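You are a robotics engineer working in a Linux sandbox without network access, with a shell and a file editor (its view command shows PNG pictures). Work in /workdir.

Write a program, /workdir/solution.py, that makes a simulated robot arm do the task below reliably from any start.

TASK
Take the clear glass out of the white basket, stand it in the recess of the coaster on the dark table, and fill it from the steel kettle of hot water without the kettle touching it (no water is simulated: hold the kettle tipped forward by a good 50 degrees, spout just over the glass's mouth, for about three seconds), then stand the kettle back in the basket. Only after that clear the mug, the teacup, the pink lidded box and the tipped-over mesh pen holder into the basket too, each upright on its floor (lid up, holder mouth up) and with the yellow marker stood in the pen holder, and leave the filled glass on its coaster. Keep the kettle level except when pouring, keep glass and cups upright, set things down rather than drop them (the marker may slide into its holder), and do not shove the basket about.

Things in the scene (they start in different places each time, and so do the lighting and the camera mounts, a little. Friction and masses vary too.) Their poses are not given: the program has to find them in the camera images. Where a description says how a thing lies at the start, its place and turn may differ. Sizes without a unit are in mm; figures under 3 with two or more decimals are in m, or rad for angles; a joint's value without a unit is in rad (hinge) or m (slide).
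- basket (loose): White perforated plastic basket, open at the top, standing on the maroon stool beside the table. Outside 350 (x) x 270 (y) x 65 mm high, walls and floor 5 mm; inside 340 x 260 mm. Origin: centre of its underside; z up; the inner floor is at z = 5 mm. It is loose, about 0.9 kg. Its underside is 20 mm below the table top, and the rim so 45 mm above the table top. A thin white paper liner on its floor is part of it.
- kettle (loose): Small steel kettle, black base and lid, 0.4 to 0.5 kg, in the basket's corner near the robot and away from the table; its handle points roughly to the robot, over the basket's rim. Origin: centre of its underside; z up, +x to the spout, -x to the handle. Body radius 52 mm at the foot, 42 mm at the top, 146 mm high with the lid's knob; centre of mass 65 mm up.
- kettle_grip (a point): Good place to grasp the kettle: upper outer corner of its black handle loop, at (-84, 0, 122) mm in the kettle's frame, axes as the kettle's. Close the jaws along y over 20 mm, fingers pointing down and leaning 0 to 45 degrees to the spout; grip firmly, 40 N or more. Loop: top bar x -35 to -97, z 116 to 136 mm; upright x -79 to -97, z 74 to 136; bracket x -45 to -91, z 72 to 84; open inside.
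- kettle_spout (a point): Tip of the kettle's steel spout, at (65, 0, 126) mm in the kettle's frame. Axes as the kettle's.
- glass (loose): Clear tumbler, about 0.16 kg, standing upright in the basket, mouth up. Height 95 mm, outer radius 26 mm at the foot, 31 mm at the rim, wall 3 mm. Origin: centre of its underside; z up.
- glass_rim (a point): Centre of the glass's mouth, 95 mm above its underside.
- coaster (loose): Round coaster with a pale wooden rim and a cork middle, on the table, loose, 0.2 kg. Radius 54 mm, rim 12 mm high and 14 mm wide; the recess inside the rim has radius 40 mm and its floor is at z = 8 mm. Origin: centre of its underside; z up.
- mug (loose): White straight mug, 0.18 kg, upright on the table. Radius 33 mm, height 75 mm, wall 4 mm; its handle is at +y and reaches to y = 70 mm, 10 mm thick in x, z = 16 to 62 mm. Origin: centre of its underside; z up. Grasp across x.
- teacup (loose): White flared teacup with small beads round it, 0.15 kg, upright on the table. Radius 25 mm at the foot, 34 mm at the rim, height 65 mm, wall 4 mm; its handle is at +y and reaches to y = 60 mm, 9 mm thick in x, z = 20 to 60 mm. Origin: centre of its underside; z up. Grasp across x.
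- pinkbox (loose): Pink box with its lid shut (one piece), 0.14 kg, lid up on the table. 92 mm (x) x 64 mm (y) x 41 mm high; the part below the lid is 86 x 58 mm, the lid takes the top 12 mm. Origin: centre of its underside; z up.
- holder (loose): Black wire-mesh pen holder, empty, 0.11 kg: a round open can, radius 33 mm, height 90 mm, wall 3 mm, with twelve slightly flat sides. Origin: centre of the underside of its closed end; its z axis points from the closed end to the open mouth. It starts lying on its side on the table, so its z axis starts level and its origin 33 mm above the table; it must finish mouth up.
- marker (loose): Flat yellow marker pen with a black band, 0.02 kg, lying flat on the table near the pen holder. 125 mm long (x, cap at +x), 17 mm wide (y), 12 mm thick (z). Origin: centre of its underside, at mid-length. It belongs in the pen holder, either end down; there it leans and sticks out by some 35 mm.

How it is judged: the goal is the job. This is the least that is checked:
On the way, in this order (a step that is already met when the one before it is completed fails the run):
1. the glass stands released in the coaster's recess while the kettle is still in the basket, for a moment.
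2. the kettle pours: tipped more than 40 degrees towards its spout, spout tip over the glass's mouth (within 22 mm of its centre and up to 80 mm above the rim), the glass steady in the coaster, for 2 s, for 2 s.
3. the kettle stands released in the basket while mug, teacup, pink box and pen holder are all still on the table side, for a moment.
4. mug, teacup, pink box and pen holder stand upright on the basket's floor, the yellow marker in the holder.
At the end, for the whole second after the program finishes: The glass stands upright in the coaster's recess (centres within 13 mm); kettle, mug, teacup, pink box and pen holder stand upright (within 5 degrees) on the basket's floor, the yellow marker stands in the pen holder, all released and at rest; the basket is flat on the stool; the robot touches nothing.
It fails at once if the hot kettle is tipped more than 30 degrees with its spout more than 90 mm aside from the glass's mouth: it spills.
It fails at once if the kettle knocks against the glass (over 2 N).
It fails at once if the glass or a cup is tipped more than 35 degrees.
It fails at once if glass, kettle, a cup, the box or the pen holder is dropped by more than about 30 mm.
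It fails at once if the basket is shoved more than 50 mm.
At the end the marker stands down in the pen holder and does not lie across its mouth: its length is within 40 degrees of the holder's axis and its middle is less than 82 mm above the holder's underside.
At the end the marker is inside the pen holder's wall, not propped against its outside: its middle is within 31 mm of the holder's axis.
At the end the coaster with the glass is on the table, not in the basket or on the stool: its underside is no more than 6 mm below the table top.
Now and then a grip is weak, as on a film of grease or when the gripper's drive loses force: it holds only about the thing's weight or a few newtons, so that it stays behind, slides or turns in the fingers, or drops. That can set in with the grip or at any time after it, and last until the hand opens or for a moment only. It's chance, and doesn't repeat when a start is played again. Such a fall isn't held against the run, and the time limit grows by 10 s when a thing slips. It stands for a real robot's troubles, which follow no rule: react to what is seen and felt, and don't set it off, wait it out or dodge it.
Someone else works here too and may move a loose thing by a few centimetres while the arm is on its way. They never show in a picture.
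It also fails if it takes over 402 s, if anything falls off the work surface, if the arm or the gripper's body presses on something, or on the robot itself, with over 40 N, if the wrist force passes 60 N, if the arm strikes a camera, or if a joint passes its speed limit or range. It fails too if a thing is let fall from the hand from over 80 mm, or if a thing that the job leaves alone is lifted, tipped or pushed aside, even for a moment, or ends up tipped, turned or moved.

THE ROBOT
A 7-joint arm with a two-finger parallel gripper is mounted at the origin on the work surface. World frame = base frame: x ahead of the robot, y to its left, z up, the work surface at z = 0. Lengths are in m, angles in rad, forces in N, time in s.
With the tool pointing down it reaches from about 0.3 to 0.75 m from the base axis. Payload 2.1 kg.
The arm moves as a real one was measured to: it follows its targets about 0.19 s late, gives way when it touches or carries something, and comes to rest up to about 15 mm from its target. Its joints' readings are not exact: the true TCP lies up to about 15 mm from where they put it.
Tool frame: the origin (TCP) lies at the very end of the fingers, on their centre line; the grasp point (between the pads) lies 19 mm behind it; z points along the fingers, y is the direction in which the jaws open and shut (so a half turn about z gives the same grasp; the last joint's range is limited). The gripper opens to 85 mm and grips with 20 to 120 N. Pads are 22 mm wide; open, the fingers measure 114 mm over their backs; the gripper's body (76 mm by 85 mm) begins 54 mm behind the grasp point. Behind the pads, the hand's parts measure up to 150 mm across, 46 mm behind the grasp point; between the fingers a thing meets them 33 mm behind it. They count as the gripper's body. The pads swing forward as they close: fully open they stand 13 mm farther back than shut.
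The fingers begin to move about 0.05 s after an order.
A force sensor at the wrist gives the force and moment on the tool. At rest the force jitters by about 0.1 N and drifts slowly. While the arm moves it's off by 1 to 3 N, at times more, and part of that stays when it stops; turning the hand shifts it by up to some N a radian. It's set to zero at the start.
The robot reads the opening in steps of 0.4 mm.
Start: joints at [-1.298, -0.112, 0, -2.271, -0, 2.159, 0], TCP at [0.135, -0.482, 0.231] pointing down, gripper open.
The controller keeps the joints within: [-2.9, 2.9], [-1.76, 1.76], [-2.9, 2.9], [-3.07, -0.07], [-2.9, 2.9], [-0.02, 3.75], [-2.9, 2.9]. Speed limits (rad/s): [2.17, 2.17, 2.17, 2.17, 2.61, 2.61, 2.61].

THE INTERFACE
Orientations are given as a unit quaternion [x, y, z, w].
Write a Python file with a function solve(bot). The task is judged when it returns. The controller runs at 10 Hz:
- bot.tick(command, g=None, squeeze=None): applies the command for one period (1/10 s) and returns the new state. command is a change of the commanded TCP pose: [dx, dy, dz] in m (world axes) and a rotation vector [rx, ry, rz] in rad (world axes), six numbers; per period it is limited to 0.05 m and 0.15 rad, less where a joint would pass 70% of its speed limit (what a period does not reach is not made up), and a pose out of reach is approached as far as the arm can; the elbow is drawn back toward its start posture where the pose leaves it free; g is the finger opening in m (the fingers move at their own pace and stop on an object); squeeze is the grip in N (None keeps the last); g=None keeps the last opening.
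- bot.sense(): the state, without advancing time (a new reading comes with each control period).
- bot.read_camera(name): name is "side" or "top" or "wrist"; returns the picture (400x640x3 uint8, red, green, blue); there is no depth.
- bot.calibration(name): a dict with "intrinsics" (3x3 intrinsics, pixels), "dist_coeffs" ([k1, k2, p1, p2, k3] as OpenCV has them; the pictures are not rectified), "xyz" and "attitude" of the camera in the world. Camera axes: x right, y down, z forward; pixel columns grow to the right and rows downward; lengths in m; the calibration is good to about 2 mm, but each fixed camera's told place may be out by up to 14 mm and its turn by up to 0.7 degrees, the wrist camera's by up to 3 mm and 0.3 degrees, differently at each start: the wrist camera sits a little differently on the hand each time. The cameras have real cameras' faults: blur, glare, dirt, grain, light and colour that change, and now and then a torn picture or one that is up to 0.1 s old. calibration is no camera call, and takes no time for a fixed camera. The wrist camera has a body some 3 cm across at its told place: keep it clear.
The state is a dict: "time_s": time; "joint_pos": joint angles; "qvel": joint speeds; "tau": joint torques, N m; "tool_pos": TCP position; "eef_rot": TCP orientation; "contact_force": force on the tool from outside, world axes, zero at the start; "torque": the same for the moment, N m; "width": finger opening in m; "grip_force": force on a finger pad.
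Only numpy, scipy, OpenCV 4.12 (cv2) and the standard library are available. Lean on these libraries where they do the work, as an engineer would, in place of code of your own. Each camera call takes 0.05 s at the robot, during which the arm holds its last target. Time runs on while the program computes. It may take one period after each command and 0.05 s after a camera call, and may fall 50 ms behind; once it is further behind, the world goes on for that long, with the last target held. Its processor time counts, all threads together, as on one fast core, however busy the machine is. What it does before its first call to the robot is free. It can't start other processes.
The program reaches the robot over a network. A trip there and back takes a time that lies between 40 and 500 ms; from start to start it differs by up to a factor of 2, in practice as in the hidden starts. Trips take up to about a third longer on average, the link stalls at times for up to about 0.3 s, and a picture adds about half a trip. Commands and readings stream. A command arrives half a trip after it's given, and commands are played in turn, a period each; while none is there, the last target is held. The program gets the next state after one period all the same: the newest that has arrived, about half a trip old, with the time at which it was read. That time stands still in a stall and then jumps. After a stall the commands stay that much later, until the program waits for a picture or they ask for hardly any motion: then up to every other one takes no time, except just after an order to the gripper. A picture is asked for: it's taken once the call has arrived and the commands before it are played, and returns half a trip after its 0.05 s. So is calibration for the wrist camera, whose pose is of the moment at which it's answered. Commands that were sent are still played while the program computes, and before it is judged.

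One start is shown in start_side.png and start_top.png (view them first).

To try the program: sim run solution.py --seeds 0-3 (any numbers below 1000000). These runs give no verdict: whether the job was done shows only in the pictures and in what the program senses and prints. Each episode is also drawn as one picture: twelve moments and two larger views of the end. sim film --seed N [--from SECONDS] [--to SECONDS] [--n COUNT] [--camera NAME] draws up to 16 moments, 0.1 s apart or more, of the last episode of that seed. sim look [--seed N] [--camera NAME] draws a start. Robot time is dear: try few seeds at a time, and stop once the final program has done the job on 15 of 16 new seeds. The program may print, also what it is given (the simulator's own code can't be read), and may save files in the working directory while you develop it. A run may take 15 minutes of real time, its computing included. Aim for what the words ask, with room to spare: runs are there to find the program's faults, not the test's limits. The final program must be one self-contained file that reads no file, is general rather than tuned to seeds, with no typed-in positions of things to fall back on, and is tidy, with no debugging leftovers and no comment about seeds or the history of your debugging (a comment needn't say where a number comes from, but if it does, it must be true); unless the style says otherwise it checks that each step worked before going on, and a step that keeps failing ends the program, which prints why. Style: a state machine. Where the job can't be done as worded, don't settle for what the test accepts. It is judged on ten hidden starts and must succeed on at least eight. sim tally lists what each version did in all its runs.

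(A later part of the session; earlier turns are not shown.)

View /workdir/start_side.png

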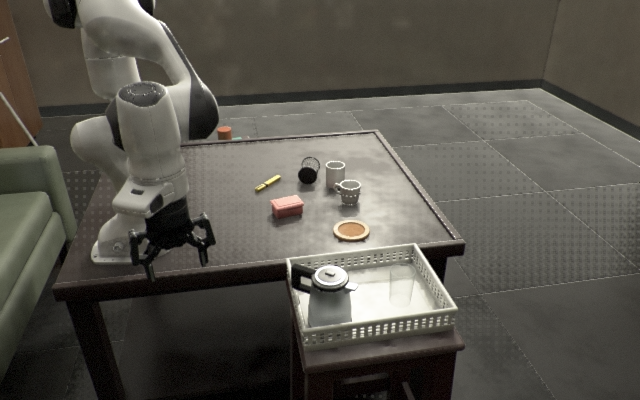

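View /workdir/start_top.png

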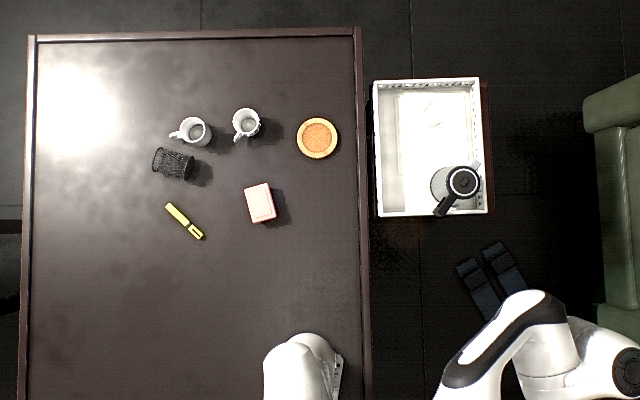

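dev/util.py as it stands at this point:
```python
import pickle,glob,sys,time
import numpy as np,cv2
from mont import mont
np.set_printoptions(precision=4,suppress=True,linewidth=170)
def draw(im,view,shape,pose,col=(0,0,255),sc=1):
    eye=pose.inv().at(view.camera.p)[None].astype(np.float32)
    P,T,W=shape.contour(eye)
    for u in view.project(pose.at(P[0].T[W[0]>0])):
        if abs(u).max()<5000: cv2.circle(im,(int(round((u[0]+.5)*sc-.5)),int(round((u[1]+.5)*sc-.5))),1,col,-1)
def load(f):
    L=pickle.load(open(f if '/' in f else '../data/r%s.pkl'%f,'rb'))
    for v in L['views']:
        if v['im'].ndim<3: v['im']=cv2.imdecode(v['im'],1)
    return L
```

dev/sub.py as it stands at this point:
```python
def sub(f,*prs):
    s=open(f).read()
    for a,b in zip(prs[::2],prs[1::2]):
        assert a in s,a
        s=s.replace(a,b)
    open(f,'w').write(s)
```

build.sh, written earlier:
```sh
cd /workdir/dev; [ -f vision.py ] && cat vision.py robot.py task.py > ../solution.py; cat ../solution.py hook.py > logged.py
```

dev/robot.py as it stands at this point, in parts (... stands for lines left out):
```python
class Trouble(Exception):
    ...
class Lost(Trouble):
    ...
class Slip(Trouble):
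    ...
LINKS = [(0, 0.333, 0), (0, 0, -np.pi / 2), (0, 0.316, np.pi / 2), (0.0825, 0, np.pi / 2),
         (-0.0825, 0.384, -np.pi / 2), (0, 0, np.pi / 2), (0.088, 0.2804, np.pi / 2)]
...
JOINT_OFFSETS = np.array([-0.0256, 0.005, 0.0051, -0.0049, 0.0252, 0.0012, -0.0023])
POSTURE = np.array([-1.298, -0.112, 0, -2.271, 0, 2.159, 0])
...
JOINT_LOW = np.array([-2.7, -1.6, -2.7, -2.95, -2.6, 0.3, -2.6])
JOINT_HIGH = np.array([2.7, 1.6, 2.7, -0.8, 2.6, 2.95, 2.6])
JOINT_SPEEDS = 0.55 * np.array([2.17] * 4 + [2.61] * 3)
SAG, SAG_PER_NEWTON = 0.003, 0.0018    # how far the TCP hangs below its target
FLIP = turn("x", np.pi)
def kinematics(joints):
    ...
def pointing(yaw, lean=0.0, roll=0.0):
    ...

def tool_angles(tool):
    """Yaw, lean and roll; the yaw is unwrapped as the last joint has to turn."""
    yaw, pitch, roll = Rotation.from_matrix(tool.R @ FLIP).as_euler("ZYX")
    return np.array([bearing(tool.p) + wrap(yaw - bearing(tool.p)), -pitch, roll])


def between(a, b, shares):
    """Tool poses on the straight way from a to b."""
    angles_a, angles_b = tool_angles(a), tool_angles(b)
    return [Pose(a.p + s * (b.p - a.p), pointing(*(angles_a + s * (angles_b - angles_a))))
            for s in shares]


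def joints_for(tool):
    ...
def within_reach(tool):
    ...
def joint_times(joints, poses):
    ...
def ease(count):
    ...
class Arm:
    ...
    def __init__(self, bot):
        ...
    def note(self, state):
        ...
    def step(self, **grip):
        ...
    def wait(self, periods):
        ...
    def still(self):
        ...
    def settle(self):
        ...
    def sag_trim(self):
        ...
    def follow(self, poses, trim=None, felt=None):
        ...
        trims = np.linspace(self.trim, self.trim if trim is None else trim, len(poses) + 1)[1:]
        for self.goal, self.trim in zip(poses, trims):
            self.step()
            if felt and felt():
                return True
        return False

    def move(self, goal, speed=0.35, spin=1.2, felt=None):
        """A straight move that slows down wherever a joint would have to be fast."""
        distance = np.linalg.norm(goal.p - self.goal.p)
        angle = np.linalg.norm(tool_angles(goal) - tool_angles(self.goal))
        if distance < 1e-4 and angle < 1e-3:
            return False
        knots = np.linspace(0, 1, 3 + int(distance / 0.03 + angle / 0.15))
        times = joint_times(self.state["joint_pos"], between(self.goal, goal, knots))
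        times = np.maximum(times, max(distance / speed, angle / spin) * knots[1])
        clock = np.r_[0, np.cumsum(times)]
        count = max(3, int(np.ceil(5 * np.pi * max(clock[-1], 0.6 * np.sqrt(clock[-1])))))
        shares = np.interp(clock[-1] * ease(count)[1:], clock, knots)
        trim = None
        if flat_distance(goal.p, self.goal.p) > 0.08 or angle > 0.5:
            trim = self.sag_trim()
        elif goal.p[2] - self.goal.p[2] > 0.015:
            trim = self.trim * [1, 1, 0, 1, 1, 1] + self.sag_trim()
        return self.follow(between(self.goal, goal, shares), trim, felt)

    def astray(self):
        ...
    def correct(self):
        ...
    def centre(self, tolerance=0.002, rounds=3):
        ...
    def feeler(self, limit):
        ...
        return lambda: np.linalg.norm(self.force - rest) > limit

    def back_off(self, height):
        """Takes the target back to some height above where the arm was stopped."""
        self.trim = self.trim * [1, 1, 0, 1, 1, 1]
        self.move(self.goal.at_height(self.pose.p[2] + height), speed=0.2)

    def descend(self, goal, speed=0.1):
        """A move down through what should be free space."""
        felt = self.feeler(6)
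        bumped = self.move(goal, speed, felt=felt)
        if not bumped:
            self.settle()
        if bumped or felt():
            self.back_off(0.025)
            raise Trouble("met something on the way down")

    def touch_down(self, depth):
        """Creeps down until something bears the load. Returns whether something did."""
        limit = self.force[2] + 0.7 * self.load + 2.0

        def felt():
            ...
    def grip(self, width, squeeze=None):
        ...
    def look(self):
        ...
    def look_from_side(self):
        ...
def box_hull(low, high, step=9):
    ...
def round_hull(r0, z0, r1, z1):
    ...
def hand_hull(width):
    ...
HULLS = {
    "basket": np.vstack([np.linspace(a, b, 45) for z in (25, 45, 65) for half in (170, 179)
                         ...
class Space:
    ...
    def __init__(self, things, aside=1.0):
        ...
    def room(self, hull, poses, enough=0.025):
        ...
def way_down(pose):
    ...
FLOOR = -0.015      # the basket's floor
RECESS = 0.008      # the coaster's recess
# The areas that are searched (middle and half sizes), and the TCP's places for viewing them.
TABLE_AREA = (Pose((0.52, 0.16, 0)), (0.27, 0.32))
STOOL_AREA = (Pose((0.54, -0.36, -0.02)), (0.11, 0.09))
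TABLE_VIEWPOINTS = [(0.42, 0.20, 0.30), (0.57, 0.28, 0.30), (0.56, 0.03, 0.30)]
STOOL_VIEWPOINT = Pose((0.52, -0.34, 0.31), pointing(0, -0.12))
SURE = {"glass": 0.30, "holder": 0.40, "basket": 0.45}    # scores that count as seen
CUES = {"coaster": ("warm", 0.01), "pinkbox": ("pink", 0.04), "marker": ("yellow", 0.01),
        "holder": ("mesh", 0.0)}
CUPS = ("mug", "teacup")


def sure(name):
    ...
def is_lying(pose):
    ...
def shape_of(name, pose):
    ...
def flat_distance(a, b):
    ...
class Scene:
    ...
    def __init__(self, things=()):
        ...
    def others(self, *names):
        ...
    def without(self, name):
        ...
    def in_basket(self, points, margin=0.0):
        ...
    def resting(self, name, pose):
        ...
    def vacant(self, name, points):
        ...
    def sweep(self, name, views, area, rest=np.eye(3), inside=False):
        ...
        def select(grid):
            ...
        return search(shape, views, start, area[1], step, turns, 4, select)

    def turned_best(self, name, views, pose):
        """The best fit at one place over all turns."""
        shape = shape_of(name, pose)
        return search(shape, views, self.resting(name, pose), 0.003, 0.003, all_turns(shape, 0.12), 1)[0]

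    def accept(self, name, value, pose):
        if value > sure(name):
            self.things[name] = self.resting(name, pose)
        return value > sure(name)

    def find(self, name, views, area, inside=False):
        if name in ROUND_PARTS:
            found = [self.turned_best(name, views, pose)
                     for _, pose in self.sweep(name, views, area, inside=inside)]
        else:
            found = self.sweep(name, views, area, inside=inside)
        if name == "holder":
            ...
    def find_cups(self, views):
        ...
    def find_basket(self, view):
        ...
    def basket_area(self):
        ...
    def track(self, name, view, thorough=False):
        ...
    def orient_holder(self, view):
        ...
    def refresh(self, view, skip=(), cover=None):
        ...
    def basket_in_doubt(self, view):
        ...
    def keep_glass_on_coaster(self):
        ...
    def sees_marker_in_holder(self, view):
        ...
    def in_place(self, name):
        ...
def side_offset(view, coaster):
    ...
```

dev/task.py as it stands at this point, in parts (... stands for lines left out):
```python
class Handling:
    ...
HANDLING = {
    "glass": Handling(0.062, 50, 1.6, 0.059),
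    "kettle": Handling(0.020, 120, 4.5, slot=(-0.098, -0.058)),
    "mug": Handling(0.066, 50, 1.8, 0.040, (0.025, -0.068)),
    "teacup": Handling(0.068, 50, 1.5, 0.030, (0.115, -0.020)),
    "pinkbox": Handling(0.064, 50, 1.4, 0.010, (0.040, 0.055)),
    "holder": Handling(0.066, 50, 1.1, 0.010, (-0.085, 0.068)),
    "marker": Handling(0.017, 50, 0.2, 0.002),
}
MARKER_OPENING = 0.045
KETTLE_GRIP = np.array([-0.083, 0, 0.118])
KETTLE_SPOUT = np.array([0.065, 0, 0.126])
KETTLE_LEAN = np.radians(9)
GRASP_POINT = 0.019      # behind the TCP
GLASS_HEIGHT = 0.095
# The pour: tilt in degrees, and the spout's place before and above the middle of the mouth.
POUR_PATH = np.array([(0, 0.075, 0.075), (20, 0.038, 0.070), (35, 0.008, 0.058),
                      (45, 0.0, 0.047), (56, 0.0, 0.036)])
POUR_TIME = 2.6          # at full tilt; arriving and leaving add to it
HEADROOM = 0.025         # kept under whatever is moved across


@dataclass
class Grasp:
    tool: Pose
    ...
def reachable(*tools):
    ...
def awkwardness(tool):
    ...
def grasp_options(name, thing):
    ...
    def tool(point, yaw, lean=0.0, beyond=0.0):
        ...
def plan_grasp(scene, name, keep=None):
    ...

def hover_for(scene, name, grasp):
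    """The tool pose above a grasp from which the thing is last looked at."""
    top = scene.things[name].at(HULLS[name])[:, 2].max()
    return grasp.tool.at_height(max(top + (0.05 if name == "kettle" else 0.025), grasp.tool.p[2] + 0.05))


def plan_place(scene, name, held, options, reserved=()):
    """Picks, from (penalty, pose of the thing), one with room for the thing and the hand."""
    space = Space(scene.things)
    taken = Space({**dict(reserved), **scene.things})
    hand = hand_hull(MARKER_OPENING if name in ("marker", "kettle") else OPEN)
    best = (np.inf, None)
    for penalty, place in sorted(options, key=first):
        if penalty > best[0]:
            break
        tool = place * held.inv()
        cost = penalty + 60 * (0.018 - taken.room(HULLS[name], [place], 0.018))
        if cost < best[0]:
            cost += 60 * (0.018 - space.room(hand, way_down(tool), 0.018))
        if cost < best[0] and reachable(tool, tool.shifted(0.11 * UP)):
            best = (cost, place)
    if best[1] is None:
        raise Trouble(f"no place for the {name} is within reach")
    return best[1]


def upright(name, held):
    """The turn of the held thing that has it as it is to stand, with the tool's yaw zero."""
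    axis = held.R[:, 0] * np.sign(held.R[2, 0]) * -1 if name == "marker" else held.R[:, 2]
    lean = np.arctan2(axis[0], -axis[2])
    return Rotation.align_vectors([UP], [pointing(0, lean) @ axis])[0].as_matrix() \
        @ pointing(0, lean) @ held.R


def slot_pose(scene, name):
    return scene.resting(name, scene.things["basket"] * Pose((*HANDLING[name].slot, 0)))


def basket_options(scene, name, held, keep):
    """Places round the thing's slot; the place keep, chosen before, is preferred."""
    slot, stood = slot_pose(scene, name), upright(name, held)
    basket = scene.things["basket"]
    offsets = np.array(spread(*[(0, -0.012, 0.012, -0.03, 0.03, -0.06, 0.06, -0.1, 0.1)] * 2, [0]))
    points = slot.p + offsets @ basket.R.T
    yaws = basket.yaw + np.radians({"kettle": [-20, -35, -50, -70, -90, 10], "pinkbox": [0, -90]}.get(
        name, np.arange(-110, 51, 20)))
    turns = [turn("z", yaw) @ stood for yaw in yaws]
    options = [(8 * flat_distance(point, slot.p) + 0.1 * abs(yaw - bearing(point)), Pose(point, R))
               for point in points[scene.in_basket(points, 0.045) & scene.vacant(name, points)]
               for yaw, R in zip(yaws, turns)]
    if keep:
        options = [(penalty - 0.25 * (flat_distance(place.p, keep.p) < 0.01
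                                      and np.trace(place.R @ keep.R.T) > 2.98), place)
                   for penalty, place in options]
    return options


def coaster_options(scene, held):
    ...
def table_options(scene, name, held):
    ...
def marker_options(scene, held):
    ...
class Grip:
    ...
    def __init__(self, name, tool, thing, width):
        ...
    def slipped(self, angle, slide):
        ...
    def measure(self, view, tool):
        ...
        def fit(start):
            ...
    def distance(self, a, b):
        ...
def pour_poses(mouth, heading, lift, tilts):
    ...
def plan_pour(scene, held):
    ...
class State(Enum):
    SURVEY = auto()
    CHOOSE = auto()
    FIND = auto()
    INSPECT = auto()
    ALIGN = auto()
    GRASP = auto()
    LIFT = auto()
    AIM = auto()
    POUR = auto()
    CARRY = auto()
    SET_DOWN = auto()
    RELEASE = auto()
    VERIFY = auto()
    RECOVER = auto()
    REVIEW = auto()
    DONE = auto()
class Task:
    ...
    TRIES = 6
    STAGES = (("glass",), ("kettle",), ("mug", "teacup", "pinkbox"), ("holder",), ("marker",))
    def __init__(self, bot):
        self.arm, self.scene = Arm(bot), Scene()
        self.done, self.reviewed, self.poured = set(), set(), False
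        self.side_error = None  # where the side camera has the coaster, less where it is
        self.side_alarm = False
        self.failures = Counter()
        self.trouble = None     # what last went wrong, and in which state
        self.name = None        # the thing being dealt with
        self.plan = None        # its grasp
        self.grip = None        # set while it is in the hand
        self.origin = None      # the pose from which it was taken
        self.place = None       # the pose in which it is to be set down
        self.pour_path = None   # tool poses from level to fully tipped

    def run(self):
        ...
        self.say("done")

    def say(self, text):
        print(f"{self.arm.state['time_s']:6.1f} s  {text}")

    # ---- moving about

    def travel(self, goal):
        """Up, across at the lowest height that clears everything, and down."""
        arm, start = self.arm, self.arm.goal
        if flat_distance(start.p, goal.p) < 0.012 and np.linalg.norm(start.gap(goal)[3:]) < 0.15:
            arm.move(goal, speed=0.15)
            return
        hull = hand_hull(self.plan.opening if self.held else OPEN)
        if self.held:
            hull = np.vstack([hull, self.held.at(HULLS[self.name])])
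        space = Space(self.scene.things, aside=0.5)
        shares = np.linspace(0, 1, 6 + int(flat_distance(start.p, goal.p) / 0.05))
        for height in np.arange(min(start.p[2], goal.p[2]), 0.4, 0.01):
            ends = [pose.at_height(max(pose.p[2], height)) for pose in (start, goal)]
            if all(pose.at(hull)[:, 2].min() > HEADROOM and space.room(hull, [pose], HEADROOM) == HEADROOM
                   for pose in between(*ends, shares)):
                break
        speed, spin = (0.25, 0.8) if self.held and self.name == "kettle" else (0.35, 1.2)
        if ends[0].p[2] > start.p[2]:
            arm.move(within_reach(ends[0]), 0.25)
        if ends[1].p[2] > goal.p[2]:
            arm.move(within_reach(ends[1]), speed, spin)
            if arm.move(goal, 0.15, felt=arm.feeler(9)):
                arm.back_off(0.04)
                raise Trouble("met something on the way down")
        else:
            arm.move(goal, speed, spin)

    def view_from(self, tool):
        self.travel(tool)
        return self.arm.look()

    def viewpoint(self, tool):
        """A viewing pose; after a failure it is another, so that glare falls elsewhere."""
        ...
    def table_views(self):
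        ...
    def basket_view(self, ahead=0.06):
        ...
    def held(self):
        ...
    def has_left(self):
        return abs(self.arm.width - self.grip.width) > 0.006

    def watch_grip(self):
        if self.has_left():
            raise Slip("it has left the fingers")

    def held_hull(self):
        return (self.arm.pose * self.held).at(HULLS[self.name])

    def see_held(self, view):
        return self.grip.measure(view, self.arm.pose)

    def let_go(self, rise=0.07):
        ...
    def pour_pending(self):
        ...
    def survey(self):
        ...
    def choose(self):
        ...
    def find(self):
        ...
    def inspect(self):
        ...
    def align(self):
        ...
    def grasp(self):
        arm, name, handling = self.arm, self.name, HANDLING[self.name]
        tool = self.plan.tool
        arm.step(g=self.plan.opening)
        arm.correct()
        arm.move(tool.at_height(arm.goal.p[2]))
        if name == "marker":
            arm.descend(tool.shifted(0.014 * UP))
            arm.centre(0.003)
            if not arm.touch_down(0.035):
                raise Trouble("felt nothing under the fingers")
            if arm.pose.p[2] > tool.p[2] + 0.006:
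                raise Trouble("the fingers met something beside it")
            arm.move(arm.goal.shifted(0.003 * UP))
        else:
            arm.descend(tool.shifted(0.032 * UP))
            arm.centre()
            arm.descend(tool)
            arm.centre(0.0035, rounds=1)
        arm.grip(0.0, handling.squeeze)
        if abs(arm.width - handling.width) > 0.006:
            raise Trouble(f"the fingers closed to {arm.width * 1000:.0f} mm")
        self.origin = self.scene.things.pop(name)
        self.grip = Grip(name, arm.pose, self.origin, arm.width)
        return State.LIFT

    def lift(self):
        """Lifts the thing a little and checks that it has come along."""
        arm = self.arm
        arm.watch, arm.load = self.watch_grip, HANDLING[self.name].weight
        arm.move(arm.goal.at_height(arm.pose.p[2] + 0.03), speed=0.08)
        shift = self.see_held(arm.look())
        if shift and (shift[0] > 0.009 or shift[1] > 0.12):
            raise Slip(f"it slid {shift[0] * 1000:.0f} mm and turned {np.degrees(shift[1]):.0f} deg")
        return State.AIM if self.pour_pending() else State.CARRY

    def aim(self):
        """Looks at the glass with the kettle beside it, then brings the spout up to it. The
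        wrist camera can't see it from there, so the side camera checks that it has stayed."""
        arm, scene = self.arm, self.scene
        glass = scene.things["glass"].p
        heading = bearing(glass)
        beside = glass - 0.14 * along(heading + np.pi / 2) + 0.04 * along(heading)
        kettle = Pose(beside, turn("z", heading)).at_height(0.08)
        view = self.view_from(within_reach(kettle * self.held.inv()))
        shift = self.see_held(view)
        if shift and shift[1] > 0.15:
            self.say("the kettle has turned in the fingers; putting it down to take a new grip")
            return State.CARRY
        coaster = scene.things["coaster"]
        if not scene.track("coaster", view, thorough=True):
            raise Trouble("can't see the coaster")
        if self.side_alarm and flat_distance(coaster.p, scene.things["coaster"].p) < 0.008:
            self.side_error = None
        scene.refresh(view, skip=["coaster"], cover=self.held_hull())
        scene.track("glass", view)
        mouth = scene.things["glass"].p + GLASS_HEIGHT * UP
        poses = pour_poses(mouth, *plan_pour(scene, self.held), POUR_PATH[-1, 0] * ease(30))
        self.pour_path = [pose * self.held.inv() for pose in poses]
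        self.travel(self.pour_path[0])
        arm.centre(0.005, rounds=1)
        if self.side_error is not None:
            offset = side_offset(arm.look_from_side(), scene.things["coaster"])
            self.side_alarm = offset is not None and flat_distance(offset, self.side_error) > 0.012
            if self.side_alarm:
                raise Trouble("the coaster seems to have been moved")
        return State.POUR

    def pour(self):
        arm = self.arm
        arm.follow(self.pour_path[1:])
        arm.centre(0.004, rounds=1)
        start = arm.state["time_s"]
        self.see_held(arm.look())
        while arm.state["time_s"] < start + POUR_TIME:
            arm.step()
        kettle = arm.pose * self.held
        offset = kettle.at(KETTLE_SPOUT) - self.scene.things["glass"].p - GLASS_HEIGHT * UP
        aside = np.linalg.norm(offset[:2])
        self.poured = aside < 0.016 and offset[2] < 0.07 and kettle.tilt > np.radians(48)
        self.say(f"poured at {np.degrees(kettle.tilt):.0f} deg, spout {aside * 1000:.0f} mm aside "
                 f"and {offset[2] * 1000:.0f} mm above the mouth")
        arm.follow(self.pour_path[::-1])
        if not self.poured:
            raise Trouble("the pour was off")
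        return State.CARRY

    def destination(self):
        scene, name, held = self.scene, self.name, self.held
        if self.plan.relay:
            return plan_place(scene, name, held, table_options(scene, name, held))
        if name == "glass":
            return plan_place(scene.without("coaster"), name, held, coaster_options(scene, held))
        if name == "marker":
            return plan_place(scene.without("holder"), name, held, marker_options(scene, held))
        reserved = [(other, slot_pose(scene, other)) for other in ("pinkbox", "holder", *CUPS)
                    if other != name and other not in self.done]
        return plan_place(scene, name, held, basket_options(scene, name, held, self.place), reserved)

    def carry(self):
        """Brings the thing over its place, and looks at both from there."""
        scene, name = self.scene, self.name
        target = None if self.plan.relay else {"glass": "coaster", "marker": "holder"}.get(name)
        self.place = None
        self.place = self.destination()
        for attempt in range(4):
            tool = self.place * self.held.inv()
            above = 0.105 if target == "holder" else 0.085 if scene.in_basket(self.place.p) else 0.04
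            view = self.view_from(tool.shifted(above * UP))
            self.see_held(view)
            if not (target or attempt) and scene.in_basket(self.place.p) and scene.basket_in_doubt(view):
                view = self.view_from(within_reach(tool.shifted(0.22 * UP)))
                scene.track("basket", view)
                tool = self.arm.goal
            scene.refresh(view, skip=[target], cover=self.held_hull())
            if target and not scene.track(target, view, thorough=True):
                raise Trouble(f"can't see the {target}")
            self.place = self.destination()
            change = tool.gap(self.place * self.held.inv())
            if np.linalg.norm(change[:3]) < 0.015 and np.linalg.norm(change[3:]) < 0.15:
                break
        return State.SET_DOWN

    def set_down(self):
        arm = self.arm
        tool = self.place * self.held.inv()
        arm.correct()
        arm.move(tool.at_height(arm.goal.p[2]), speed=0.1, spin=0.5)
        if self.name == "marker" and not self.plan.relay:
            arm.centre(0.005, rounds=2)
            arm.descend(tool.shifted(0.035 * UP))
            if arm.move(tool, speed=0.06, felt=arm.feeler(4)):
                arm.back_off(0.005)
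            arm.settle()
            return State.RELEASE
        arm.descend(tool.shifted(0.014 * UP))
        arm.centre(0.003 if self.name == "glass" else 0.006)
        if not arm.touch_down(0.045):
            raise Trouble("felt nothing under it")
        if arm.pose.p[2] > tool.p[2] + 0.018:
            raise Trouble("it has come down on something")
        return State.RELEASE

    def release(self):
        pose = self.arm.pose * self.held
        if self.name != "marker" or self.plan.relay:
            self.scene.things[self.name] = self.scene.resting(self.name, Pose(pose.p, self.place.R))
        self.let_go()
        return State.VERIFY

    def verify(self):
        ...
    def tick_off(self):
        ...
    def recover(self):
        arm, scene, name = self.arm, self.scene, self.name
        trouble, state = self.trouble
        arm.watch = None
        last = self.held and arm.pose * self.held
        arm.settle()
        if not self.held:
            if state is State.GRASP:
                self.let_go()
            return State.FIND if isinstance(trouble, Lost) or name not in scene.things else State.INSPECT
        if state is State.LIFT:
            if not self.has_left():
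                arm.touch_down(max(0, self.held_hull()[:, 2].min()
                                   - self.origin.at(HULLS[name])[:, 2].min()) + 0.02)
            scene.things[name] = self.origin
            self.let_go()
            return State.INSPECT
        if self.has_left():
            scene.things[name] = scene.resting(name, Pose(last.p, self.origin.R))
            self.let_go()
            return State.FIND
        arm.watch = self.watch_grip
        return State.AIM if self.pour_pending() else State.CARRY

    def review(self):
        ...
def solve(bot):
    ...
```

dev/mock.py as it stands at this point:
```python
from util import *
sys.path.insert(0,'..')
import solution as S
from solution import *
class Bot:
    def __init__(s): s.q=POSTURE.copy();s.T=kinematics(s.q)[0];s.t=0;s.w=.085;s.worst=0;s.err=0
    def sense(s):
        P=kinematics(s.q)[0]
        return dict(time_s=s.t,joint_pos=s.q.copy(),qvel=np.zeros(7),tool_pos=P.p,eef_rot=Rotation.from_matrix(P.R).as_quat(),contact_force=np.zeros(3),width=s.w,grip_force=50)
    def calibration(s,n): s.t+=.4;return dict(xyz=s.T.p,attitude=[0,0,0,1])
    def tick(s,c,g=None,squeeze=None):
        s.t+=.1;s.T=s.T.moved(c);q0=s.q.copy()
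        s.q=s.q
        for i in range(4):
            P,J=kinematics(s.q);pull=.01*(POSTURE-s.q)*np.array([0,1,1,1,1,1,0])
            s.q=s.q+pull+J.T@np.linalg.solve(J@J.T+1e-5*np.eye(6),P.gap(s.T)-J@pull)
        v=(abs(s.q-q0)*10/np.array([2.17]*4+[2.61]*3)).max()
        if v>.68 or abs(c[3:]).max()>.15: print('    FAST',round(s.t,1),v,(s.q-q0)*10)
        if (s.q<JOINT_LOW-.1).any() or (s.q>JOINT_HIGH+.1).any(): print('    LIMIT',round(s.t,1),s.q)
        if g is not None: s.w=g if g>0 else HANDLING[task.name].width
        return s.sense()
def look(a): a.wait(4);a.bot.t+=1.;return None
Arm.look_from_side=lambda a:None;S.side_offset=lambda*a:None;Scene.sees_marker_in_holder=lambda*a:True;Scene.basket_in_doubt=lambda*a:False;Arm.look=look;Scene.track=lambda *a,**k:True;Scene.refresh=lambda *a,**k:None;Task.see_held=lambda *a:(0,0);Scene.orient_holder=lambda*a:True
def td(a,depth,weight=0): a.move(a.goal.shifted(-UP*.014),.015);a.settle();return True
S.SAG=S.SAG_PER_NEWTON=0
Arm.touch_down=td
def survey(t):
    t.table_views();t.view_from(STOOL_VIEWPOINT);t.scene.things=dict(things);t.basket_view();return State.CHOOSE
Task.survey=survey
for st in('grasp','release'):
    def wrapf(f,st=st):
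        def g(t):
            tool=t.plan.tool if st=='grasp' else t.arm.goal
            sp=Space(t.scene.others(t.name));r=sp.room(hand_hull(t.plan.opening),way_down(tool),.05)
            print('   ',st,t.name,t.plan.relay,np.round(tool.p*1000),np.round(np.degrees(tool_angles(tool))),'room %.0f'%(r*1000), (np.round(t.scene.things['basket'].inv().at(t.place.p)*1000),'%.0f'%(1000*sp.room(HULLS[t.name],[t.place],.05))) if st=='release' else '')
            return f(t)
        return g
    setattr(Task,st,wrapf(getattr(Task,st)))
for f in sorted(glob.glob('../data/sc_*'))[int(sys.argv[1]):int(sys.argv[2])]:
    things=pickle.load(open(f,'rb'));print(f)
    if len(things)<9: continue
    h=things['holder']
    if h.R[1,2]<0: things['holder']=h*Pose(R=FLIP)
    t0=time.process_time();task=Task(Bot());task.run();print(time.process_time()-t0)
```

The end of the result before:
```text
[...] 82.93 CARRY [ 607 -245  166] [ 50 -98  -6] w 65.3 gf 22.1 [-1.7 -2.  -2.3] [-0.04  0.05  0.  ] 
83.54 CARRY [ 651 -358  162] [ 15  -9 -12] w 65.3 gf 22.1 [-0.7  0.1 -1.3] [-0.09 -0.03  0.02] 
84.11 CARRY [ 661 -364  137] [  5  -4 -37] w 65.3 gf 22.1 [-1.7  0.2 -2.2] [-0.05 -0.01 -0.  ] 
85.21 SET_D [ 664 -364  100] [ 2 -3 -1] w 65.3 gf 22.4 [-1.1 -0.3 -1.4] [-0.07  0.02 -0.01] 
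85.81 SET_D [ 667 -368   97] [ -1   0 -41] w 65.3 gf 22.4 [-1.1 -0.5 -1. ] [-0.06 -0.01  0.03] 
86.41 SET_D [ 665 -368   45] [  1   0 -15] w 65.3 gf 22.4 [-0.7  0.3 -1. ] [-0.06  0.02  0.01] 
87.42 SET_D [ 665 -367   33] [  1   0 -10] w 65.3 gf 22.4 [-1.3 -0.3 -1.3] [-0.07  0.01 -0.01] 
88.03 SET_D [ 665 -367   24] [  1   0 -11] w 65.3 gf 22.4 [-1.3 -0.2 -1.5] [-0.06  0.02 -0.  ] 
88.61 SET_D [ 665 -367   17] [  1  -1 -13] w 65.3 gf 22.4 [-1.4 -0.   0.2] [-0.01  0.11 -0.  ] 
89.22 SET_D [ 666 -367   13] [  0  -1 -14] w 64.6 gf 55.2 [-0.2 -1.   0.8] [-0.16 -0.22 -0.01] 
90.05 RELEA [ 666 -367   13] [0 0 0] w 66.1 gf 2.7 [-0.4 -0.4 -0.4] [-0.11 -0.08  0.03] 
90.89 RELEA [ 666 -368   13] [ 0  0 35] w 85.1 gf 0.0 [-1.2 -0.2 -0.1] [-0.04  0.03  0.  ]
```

```bash
cd /workdir/dev; python3 - <<'E'
from util import *
for f,a,b in(('343739',123.5,136),('319035',170,184),('319035',42,72),('319035',152,162)):
    L=load(f);last=None;print(f)
    for t in L['ticks']:
        if a<t['time_s']<b and (last is None or abs(t['grip_force']-last)>2):
            last=t['grip_force'];print(' %.2f %s gf %.1f w %.1f z %.0f'%(t['time_s'],t['st'],last,t['width']*1000,t['p'][2]*1000),t['contact_force'],t['k'])
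E
```

```text
343739
 123.82 GRASP gf 56.3 w 63.1 z 12 [-0.7698 -0.0874  0.3484] {}
 125.78 CARRY gf 9.9 w 63.9 z 39 [-0.8304 -0.1761 -0.8399] {}
 125.88 CARRY gf 60.0 w 62.8 z 39 [-0.9788 -0.0096 -1.0349] {}
 135.20 RELEASE gf 0.0 w 70.8 z 2 [ 0.3849  0.2947 -0.3886] {}
319035
 170.04 GRASP gf 18.9 w 65.7 z 25 [ 1.1052  0.1243 -0.9425] {}
 170.12 GRASP gf 16.0 w 65.7 z 25 [ 1.1111  0.2835 -0.7   ] {}
 170.92 LIFT gf 61.2 w 65.0 z 36 [ 0.6458  0.2834 -0.9905] {}
 183.57 RELEASE gf 0.6 w 66.1 z 47 [ 0.0499  0.4996 -0.274 ] {}
319035
 42.01 GRASP gf 0.0 w 39.3 z 84 [ 0.3268 -0.2247  0.1265] {}
 42.33 GRASP gf 116.9 w 18.3 z 84 [-0.9469  0.5853  2.1728] {}
 69.83 SET_DOWN gf 121.2 w 18.3 z 87 [ 0.3192  0.2364 -2.9631] {}
319035
 152.01 GRASP gf 0.0 w 85.1 z 30 [0.1429 0.0832 0.4399] {}
 153.12 GRASP gf 57.4 w 65.0 z 15 [1.1917 0.1922 0.2968] {}
 154.67 CARRY gf 62.3 w 65.0 z 42 [ 1.1258  0.14   -0.9121] {}
 161.33 RELEASE gf 0.0 w 74.1 z 23 [0.6582 0.0274 0.4223] {}
```

```bash
cd /workdir/dev; python3 - <<'E'
from sub import sub
sub('robot.py','''def between(a, b, shares):
    """Tool poses on the straight way from a to b."""''','''def between(a, b, shares, bend=np.zeros(3)):
    """Tool poses on the way from a to b, whose middle lies off the straight line by bend."""''',
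'''    return [Pose(a.p + s * (b.p - a.p), pointing(*(angles_a + s * (angles_b - angles_a))))
            for s in shares]''','''    return [Pose(a.p + s * (b.p - a.p) + 4 * s * (1 - s) * bend,
                 pointing(*(angles_a + s * (angles_b - angles_a)))) for s in shares]''',
'''spin=1.2, felt=None):
        """A straight move that slows down wherever a joint would have to be fast."""
        distance = np.linalg.norm(goal.p - self.goal.p)
''','''spin=1.2, felt=None, bend=np.zeros(3)):
        """A move that slows down wherever a joint would have to be fast."""
        distance = np.hypot(np.linalg.norm(goal.p - self.goal.p), 2.3 * np.linalg.norm(bend))
''','between(self.goal, goal, knots))','between(self.goal, goal, knots, bend))','between(self.goal, goal, shares), trim','between(self.goal, goal, shares, bend), trim',
'''    def descend(self, goal, speed=0.1):
        """A move down through what should be free space."""
        felt = self.feeler(6)
        bumped = self.move(goal, speed, felt=felt)
        if not bumped:
            self.settle()
        if bumped or felt():
            self.back_off(0.025)
''','''    def lower(self, goal, speed=0.1):
        """Moves down to the goal, or until something is met. Returns whether it was."""
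        felt = self.feeler(5.5)
        met = self.move(goal, speed, felt=felt)
        if met:
            self.back_off(0)
        self.settle()
        if not met and felt():
            self.back_off(0)
            return True
        return met

    def descend(self, goal):
        """A move down through what should be free space."""
        if self.lower(goal):
            self.back_off(0.025)
''','SURE = {"glass": 0.30, "holder": 0.40, "basket": 0.45}    # scores that count as seen','SURE = {"holder": 0.40, "basket": 0.45}    # scores that count as seen, if not 0.38',
'''    def accept(self, name, value, pose):
        if value > sure(name):
            self.things[name] = self.resting(name, pose)
        return value > sure(name)''','''    def accept(self, name, value, pose):
        """Takes a fit as the thing's pose if it is good; less will do for the expected place."""
        expected = name in self.things and flat_distance(pose.p, self.things[name].p) < 0.008
        seen = value > sure(name) * (0.78 if expected else 1)
        if seen:
            self.things[name] = self.resting(name, pose)
        return seen''')
s=open('task.py').read()
a=s.index("    def travel(");b=s.index("    def view_from")
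s=s[:a]+'''    def travel(self, goal):
        """Up, across at the lowest height that clears everything, and down."""
        arm, start = self.arm, self.arm.goal
        if flat_distance(start.p, goal.p) < 0.012 and np.linalg.norm(start.gap(goal)[3:]) < 0.15:
            arm.move(goal, speed=0.15)
            return
        hull, speed, spin = hand_hull(OPEN), 0.35, 1.2
        if self.grip:
            hull = np.vstack([hand_hull(self.plan.opening), self.held.at(HULLS[self.name])])
            speed, spin = (0.25, 0.8) if self.name == "kettle" else (0.3, 1.2)
        height, bend = plan_route(self.scene, hull, start, goal, detours=bool(self.grip))
        if height > start.p[2]:
            arm.move(within_reach(start.at_height(height)), 0.25)
        if height <= goal.p[2]:
            arm.move(goal, speed, spin, bend=bend)
            return
        arm.move(within_reach(goal.at_height(height)), speed, spin, bend=bend)
        if arm.move(goal, 0.15, felt=arm.feeler(9)):
            arm.back_off(0.04)
            raise Trouble("met something on the way down")

'''+s[b:]
a=s.index("    def pour(self)");b=s.index("    def destination")
s=s[:a]+'''    def pour(self):
        arm = self.arm
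        arm.follow(self.pour_path[1:], arm.sag_trim())
        start = arm.state["time_s"]
        arm.centre(0.005, rounds=1)
        self.see_held(arm.look())
        while arm.state["time_s"] < start + POUR_TIME:
            arm.step()
        kettle = arm.pose * self.held
        offset = kettle.at(KETTLE_SPOUT) - self.scene.things["glass"].p - GLASS_HEIGHT * UP
        aside = np.linalg.norm(offset[:2])
        self.poured = aside < 0.016 and offset[2] < 0.07 and kettle.tilt > np.radians(48)
        self.say(f"poured at {np.degrees(kettle.tilt):.0f} deg, spout {aside * 1000:.0f} mm aside "
                 f"and {offset[2] * 1000:.0f} mm above the mouth")
        arm.follow(self.pour_path[::-1], arm.sag_trim())
        self.see_held(arm.look())
        if not self.poured:
            raise Trouble("the pour was off")
        return State.CARRY

'''+s[b:]
a=s.index("    def set_down(self)");b=s.index("    def release")
s=s[:a]+'''    def set_down(self):
        """A thing that has slid in the fingers lands early, by at most the pads' length."""
        arm = self.arm
        tool = self.place * self.held.inv()
        arm.correct()
        arm.move(tool.at_height(arm.goal.p[2]), speed=0.1, spin=0.5)
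        if self.name == "marker" and not self.plan.relay:
            arm.centre(0.005, rounds=2)
            arm.lower(tool)
        elif not arm.lower(tool.shifted(0.014 * UP)):
            arm.centre(0.003 if self.name == "glass" else 0.006)
            if not arm.touch_down(0.045):
                raise Trouble("felt nothing under it")
        if arm.pose.p[2] > tool.p[2] + 0.035:
            arm.back_off(0.03)
            raise Trouble("it has come down on something")
        return State.RELEASE

'''+s[b:]
open('task.py','w').write(s)
sub('task.py','def upright(','''def plan_route(scene, hull, start, goal, detours):
    """Height and bend of the way across. A detour is made if it lets the load stay lower."""
    space = Space(scene.things, aside=0.5)
    length = flat_distance(start.p, goal.p)
    shares = np.linspace(0, 1, 6 + int(length / 0.04))
    inward = -along(bearing(start.p + goal.p))
    best = (0.4, 0.4, np.zeros(3))
    for offset in (0, 0.07, 0.13, 0.19) if detours and length > 0.2 else (0,):
        if offset and np.linalg.norm((start.p + goal.p)[:2]) / 2 - offset < 0.36:
            break
        for height in np.arange(min(start.p[2], goal.p[2]), best[0] - 0.15 * offset, 0.01):
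            ends = [pose.at_height(max(pose.p[2], height)) for pose in (start, goal)]
            if all(pose.at(hull)[:, 2].min() > HEADROOM and space.room(hull, [pose], HEADROOM) == HEADROOM
                   for pose in between(*ends, shares, offset * inward)):
                best = (height + 0.15 * offset, height, offset * inward)
                break
    return best[1:]


def upright(''',
'''def plan_place(scene, name, held, options, reserved=()):
    """Picks, from (penalty, pose of the thing), one with room for the thing and the hand."""
''','''def plan_place(scene, name, held, options, keep, reserved=()):
    """Picks, from (penalty, pose of the thing), one with room for the thing and the hand; one
    like keep is preferred."""
    if keep:
        options = [(penalty - 0.25 * (flat_distance(place.p, keep.p) < 0.01
                                      and np.trace(place.R @ keep.R.T) > 2.98), place)
                   for penalty, place in options]
''','''def basket_options(scene, name, held, keep):
    """Places round the thing's slot; the place keep, chosen before, is preferred."""''','''def basket_options(scene, name, held):
    """Places round the thing's slot."""''',
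'''    options = [(8 * flat_distance(point, slot.p) + 0.1 * abs(yaw - bearing(point)), Pose(point, R))
               for point in points[scene.in_basket(points, 0.045) & scene.vacant(name, points)]
               for yaw, R in zip(yaws, turns)]
    if keep:
        options = [(penalty - 0.25 * (flat_distance(place.p, keep.p) < 0.01
                                      and np.trace(place.R @ keep.R.T) > 2.98), place)
                   for penalty, place in options]
    return options
''','''    return [(8 * flat_distance(point, slot.p) + 0.1 * abs(yaw - bearing(point)), Pose(point, R))
            for point in points[scene.in_basket(points, 0.045) & scene.vacant(name, points)]
            for yaw, R in zip(yaws, turns)]
''','[-20, -35, -50, -70, -90, 10]','[-20, -35, -50, -70, -90, -110, 10, 30]',
'table_options(scene, name, held))','table_options(scene, name, held), keep)','coaster_options(scene, held))','coaster_options(scene, held), keep)','marker_options(scene, held))','marker_options(scene, held), keep)',
'basket_options(scene, name, held, self.place), reserved)','basket_options(scene, name, held), keep, reserved)','def destination(self):','def destination(self, keep=None):',
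'''        self.place = None
        self.place = self.destination()''','''        self.place = self.destination()''','''            self.place = self.destination()
            change''','''            self.place = self.destination(keep=self.place)
            change''',
'POUR_TIME = 2.6          # at full tilt; arriving and leaving add to it','POUR_TIME = 2.4          # at full tilt; the last degrees in and out add about a second',
'''        shift = self.see_held(arm.look())
        if shift and (shift[0] > 0.009''','''        shift = self.see_held(arm.look())
        self.check_squeeze()
        if shift and (shift[0] > 0.009''',
'''    def held_hull(self):''','''    def is_weak(self):
        return self.arm.state["grip_force"] < 0.6 * HANDLING[self.name].squeeze

    def check_squeeze(self):
        if self.is_weak():
            raise Slip(f"the grip is weak, {self.arm.state['grip_force']:.0f} N")

    def held_hull(self):''',
'''        self.origin = self.scene.things.pop(name)
''','''        self.check_squeeze()
        self.origin = self.scene.things.pop(name)
''',
'''        if shift and shift[1] > 0.15:
            self.say("the kettle has turned in the fingers; putting it down to take a new grip")''','''        if self.is_weak() or (shift and (shift[0] > 0.012 or shift[1] > 0.15)):
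            self.say("the kettle is slipping; putting it down to take a new grip")''',
'''                arm.touch_down(max(0, self.held_hull()[:, 2].min()
                                   - self.origin.at(HULLS[name])[:, 2].min()) + 0.02)
''','''                arm.touch_down(arm.goal.p[2] - self.plan.tool.p[2] + 0.006)
''')
sub('mock.py','grip_force=50','grip_force=120')
E
sh build.sh; OMP_NUM_THREADS=1 python3 mock.py 2 6 | grep -v -E "(grasp|release) [a-z]* False|in place"; sed -n '/^    def find(self):/,/^    def inspect/p;/^    def recover/,/^    def review/p' task.py
```

```text
../data/sc_f319035.pkl
  57.1 s  poured at 56 deg, spout 0 mm aside and 36 mm above the mouth
    grasp holder True [551. 372.  15.] [54. -0. -0.] room 50 
    release holder True [439. 136.  15.] [57. -0. -0.] room 50 (array([-160.,  475.,   53.]), '50')
 223.3 s  done
6.205581932
../data/sc_f323091.pkl
  56.2 s  poured at 56 deg, spout 0 mm aside and 36 mm above the mouth
 205.9 s  done
6.810492575999999
../data/sc_f330445.pkl
  56.0 s  poured at 56 deg, spout 0 mm aside and 36 mm above the mouth
 205.7 s  done
5.622549132
../data/sc_f334781.pkl
  56.3 s  poured at 56 deg, spout 0 mm aside and 36 mm above the mouth
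    grasp holder True [516. 368.  15.] [57. -0. -0.] room 50 
    release holder True [439. 136.  15.] [57. -0. -0.] room 50 (array([-152.,  467.,   53.]), '50')
 219.8 s  done
6.584251908000002
    def find(self):
        """Searches for the thing round its last place, then on the whole table and in the basket."""
        scene, name = self.scene, self.name
        likely = name not in scene.things or scene.in_basket(scene.things[name].p, -0.03)
        if not likely:
            last = scene.things[name]
            view = self.view_from(self.viewpoint(Pose(last.p, pointing(bearing(last.p))).at_height(0.2)))
            if scene.find(name, [view], (last, 0.09)):
                return State.INSPECT
        for inside in (likely, not likely):
            if not inside:
                views = self.table_views()
            elif name == "glass":
                views = [self.basket_view()]
            else:
                views = [self.basket_view(), self.basket_view(-0.04)]
            scene.refresh(views[0], skip=[name])
            if scene.find(name, views, scene.basket_area() if inside else TABLE_AREA, inside):
                return State.INSPECT
        raise Lost("can't find it standing anywhere")

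    def inspect(self):
    def recover(self):
        arm, scene, name = self.arm, self.scene, self.name
        trouble, state = self.trouble
        arm.watch = None
        last = self.held and arm.pose * self.held
        arm.settle()
        if not self.held:
            if state is State.GRASP:
                self.let_go()
            return State.FIND if isinstance(trouble, Lost) or name not in scene.things else State.INSPECT
        if state is State.LIFT:
            if not self.has_left():
                arm.touch_down(arm.goal.p[2] - self.plan.tool.p[2] + 0.006)
            scene.things[name] = self.origin
            self.let_go()
            return State.INSPECT
        if self.has_left():
            scene.things[name] = scene.resting(name, Pose(last.p, self.origin.R))
            self.let_go()
            return State.FIND
        arm.watch = self.watch_grip
        return State.AIM if self.pour_pending() else State.CARRY

    def review(self):
```

```bash
cd /workdir/dev; python3 - <<'E'
from sub import sub
sub('task.py','''        if offset and np.linalg.norm((start.p + goal.p)[:2]) / 2 - offset < 0.36:
            break''','''        middle = between(start, goal, [0.5], offset * inward)[0].at_height(0.12)
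        if offset and (np.linalg.norm(middle.p[:2]) < 0.37 or not reachable(middle)):
            break''','''            scene.refresh(views[0], skip=[name])
''','''            scene.refresh(views[0], skip=[name])
            if name == "marker" and inside and any(map(scene.sees_marker_in_holder, views)):
                scene.things.pop(name, None)
                return self.tick_off()
''')
E
sh build.sh; cat > inject.py <<'E'

_plans={0:[('mug','CARRY',22,3),('pinkbox','LIFT',1,8),('holder','CARRY',20,3),('marker','CARRY',16,3)],
        1:[('glass','LIFT',1,7),('kettle','LIFT',1,7),('pinkbox','CARRY',34,3),('teacup','SET_DOWN',10,2),('marker','CARRY',48,3)]}
_solve=solve
class _Bot:
    def __init__(s,b,plan): s.b=b;s.plan=plan;s.left=0;s.n=0;s.last=None
    def __getattr__(s,k): return getattr(s.b,k)
    def tick(s,c,g=None,squeeze=None):
        e=_L['ev'][-1];s.n=s.n+1 if e is s.last else 0;s.last=e
        for p in s.plan:
            if (p[0],p[1],p[2])==(e[2],e[1],s.n) and not (_T[0].plan.relay): s.plan.remove(p);s.left=p[3]+1;g=_T[0].arm.width+.004;print('INJECT',p,_now(),_T[0].arm.pose.p.round(3));break
        if s.left:
            s.left-=1
            if g is not None and g>_T[0].grip.width+.005 if _T[0].grip else True: s.left=0
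            elif s.left==0: g=0.
        return s.b.tick(c,g=g,squeeze=squeeze)
def solve(bot):
    import os
    try: os.mkdir('data/lock');k=0
    except OSError: k=1
    _solve(_Bot(bot,list(_plans[k])))
E
cat logged.py inject.py > injected.py; cd ..; rm -rf data/lock; (sim run dev/injected.py --seeds 6,7 > dev/o1.txt 2>&1; sim run dev/logged.py --seeds 8,9,10,11 > dev/o2.txt 2>&1); cat dev/o1.txt dev/o2.txt
```

```text
seed 6: stopped at 234.12 s: the arm or the gripper's body pressed on something with over 40 N (gripper body/arm wrist3 on kettle_c3) (234.12 s, 5.47 s of it while the program computed)
  peaks (forces smoothed over 0.04 s; joint_speed as a share of its limit): {'wrist_N': 40.14, 'joint_speed': 0.53}
  printed:
    log 354075
    INJECT ('glass', 'LIFT', 1, 7) 23.525 [ 0.571 -0.29   0.045]
      25.0 s  glass, LIFT: it slid 35 mm and turned 3 deg
      45.8 s  glass is in place
    INJECT ('kettle', 'LIFT', 1, 7) 54.325 [ 0.388 -0.354  0.084]
      55.7 s  kettle, LIFT: it slid 12 mm and turned 7 deg
      78.6 s  poured at 55 deg, spout 4 mm aside and 38 mm above the mouth
      95.4 s  kettle is in place
    INJECT ('pinkbox', 'CARRY', 34, 3) 109.9333 [ 0.586 -0.109  0.142]
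     110.8 s  pinkbox, CARRY: it has left the fingers
     123.4 s  pinkbox is in place
    INJECT ('teacup', 'SET_DOWN', 10, 2) 140.9 [ 0.664 -0.371  0.092]
     147.1 s  teacup is in place
     168.8 s  mug is in place
     173.1 s  holder, INSPECT: can't tell its ends apart
     199.4 s  holder is in place
    INJECT ('marker', 'CARRY', 48, 3) 218.9667 [ 0.441 -0.173  0.241]
     220.0 s  marker, CARRY: it has left the fingers
seed 7: ran (296.49 s, 6.83 s of it while the program computed)
  peaks (forces smoothed over 0.04 s; joint_speed as a share of its limit): {'wrist_N': 10.45, 'joint_speed': 0.54}
  printed:
    log 311123
      34.9 s  glass is in place
      58.7 s  poured at 56 deg, spout 1 mm aside and 36 mm above the mouth
      75.2 s  kettle is in place
    INJECT ('mug', 'CARRY', 22, 3) 88.7917 [0.495 0.06  0.176]
      89.6 s  mug, CARRY: it has left the fingers
     113.3 s  mug is in place
    INJECT ('pinkbox', 'LIFT', 1, 8) 123.6167 [0.595 0.181 0.008]
     125.1 s  pinkbox, LIFT: it has left the fingers
     150.0 s  pinkbox is in place
     173.8 s  teacup is in place
    INJECT ('holder', 'CARRY', 20, 3) 192.3333 [0.482 0.361 0.211]
     193.1 s  holder, CARRY: it has left the fingers
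     242.1 s  holder is in place
    INJECT ('marker', 'CARRY', 16, 3) 258.3417 [0.36  0.323 0.217]
     259.2 s  marker, CARRY: it has left the fingers
     289.5 s  marker is in place
     294.4 s  done
seed 6 drawn, picture: /workdir/pics/film_19_6.png
seed 7 drawn, picture: /workdir/pics/film_19_7.png
2 run
seed 8: ran (232.37 s, 7.5 s of it while the program computed)
  peaks (forces smoothed over 0.04 s; joint_speed as a share of its limit): {'wrist_N': 10.78, 'joint_speed': 0.52}; upsets: ['coaster was moved 16 mm at 30.0 s']
  printed:
    log 352268
      40.1 s  glass is in place
      66.7 s  poured at 56 deg, spout 1 mm aside and 37 mm above the mouth
      85.6 s  kettle is in place
     110.8 s  pinkbox is in place
     136.5 s  teacup is in place
     163.0 s  mug is in place
     195.7 s  holder is in place
     225.5 s  marker is in place
     230.4 s  done
seed 9: ran (226.25 s, 7.44 s of it while the program computed)
  peaks (forces smoothed over 0.04 s; joint_speed as a share of its limit): {'wrist_N': 10.99, 'joint_speed': 0.53}; upsets: ['coaster was moved 22 mm at 28.0 s']
  printed:
    log 335923
      39.9 s  glass is in place
      64.8 s  poured at 56 deg, spout 1 mm aside and 37 mm above the mouth
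      82.0 s  kettle is in place
     104.9 s  pinkbox is in place
     132.6 s  teacup is in place
     158.3 s  mug is in place
     189.9 s  holder is in place
     219.2 s  marker is in place
     224.3 s  done
seed 10: ran (228.75 s, 6.77 s of it while the program computed)
  peaks (forces smoothed over 0.04 s; joint_speed as a share of its limit): {'wrist_N': 11.4, 'joint_speed': 0.52}
  printed:
    log 357905
      36.0 s  glass is in place
      60.0 s  poured at 56 deg, spout 1 mm aside and 37 mm above the mouth
      75.5 s  kettle is in place
      98.7 s  pinkbox is in place
     121.8 s  mug is in place
     146.4 s  teacup is in place
     174.2 s  holder is in place
     187.4 s  marker, GRASP: the grip is weak, 4 N
     197.2 s  marker, LIFT: the grip is weak, 15 N
     222.1 s  marker is in place
     226.9 s  done
seed 11: ran (225.85 s, 5.7 s of it while the program computed)
  peaks (forces smoothed over 0.04 s; joint_speed as a share of its limit): {'wrist_N': 10.29, 'joint_speed': 0.54}
  printed:
    log 323091
      38.9 s  glass is in place
      65.1 s  poured at 56 deg, spout 1 mm aside and 37 mm above the mouth
      83.5 s  kettle is in place
     108.9 s  mug is in place
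     132.6 s  pinkbox is in place
     157.6 s  teacup is in place
     189.4 s  holder is in place
     218.8 s  marker is in place
     223.9 s  done
seed 8 drawn, picture: /workdir/pics/film_23_8.png
seed 9 drawn, picture: /workdir/pics/film_23_9.png
seed 10 drawn, picture: /workdir/pics/film_23_10.png
seed 11 drawn, picture: /workdir/pics/film_23_11.png
4 run
```

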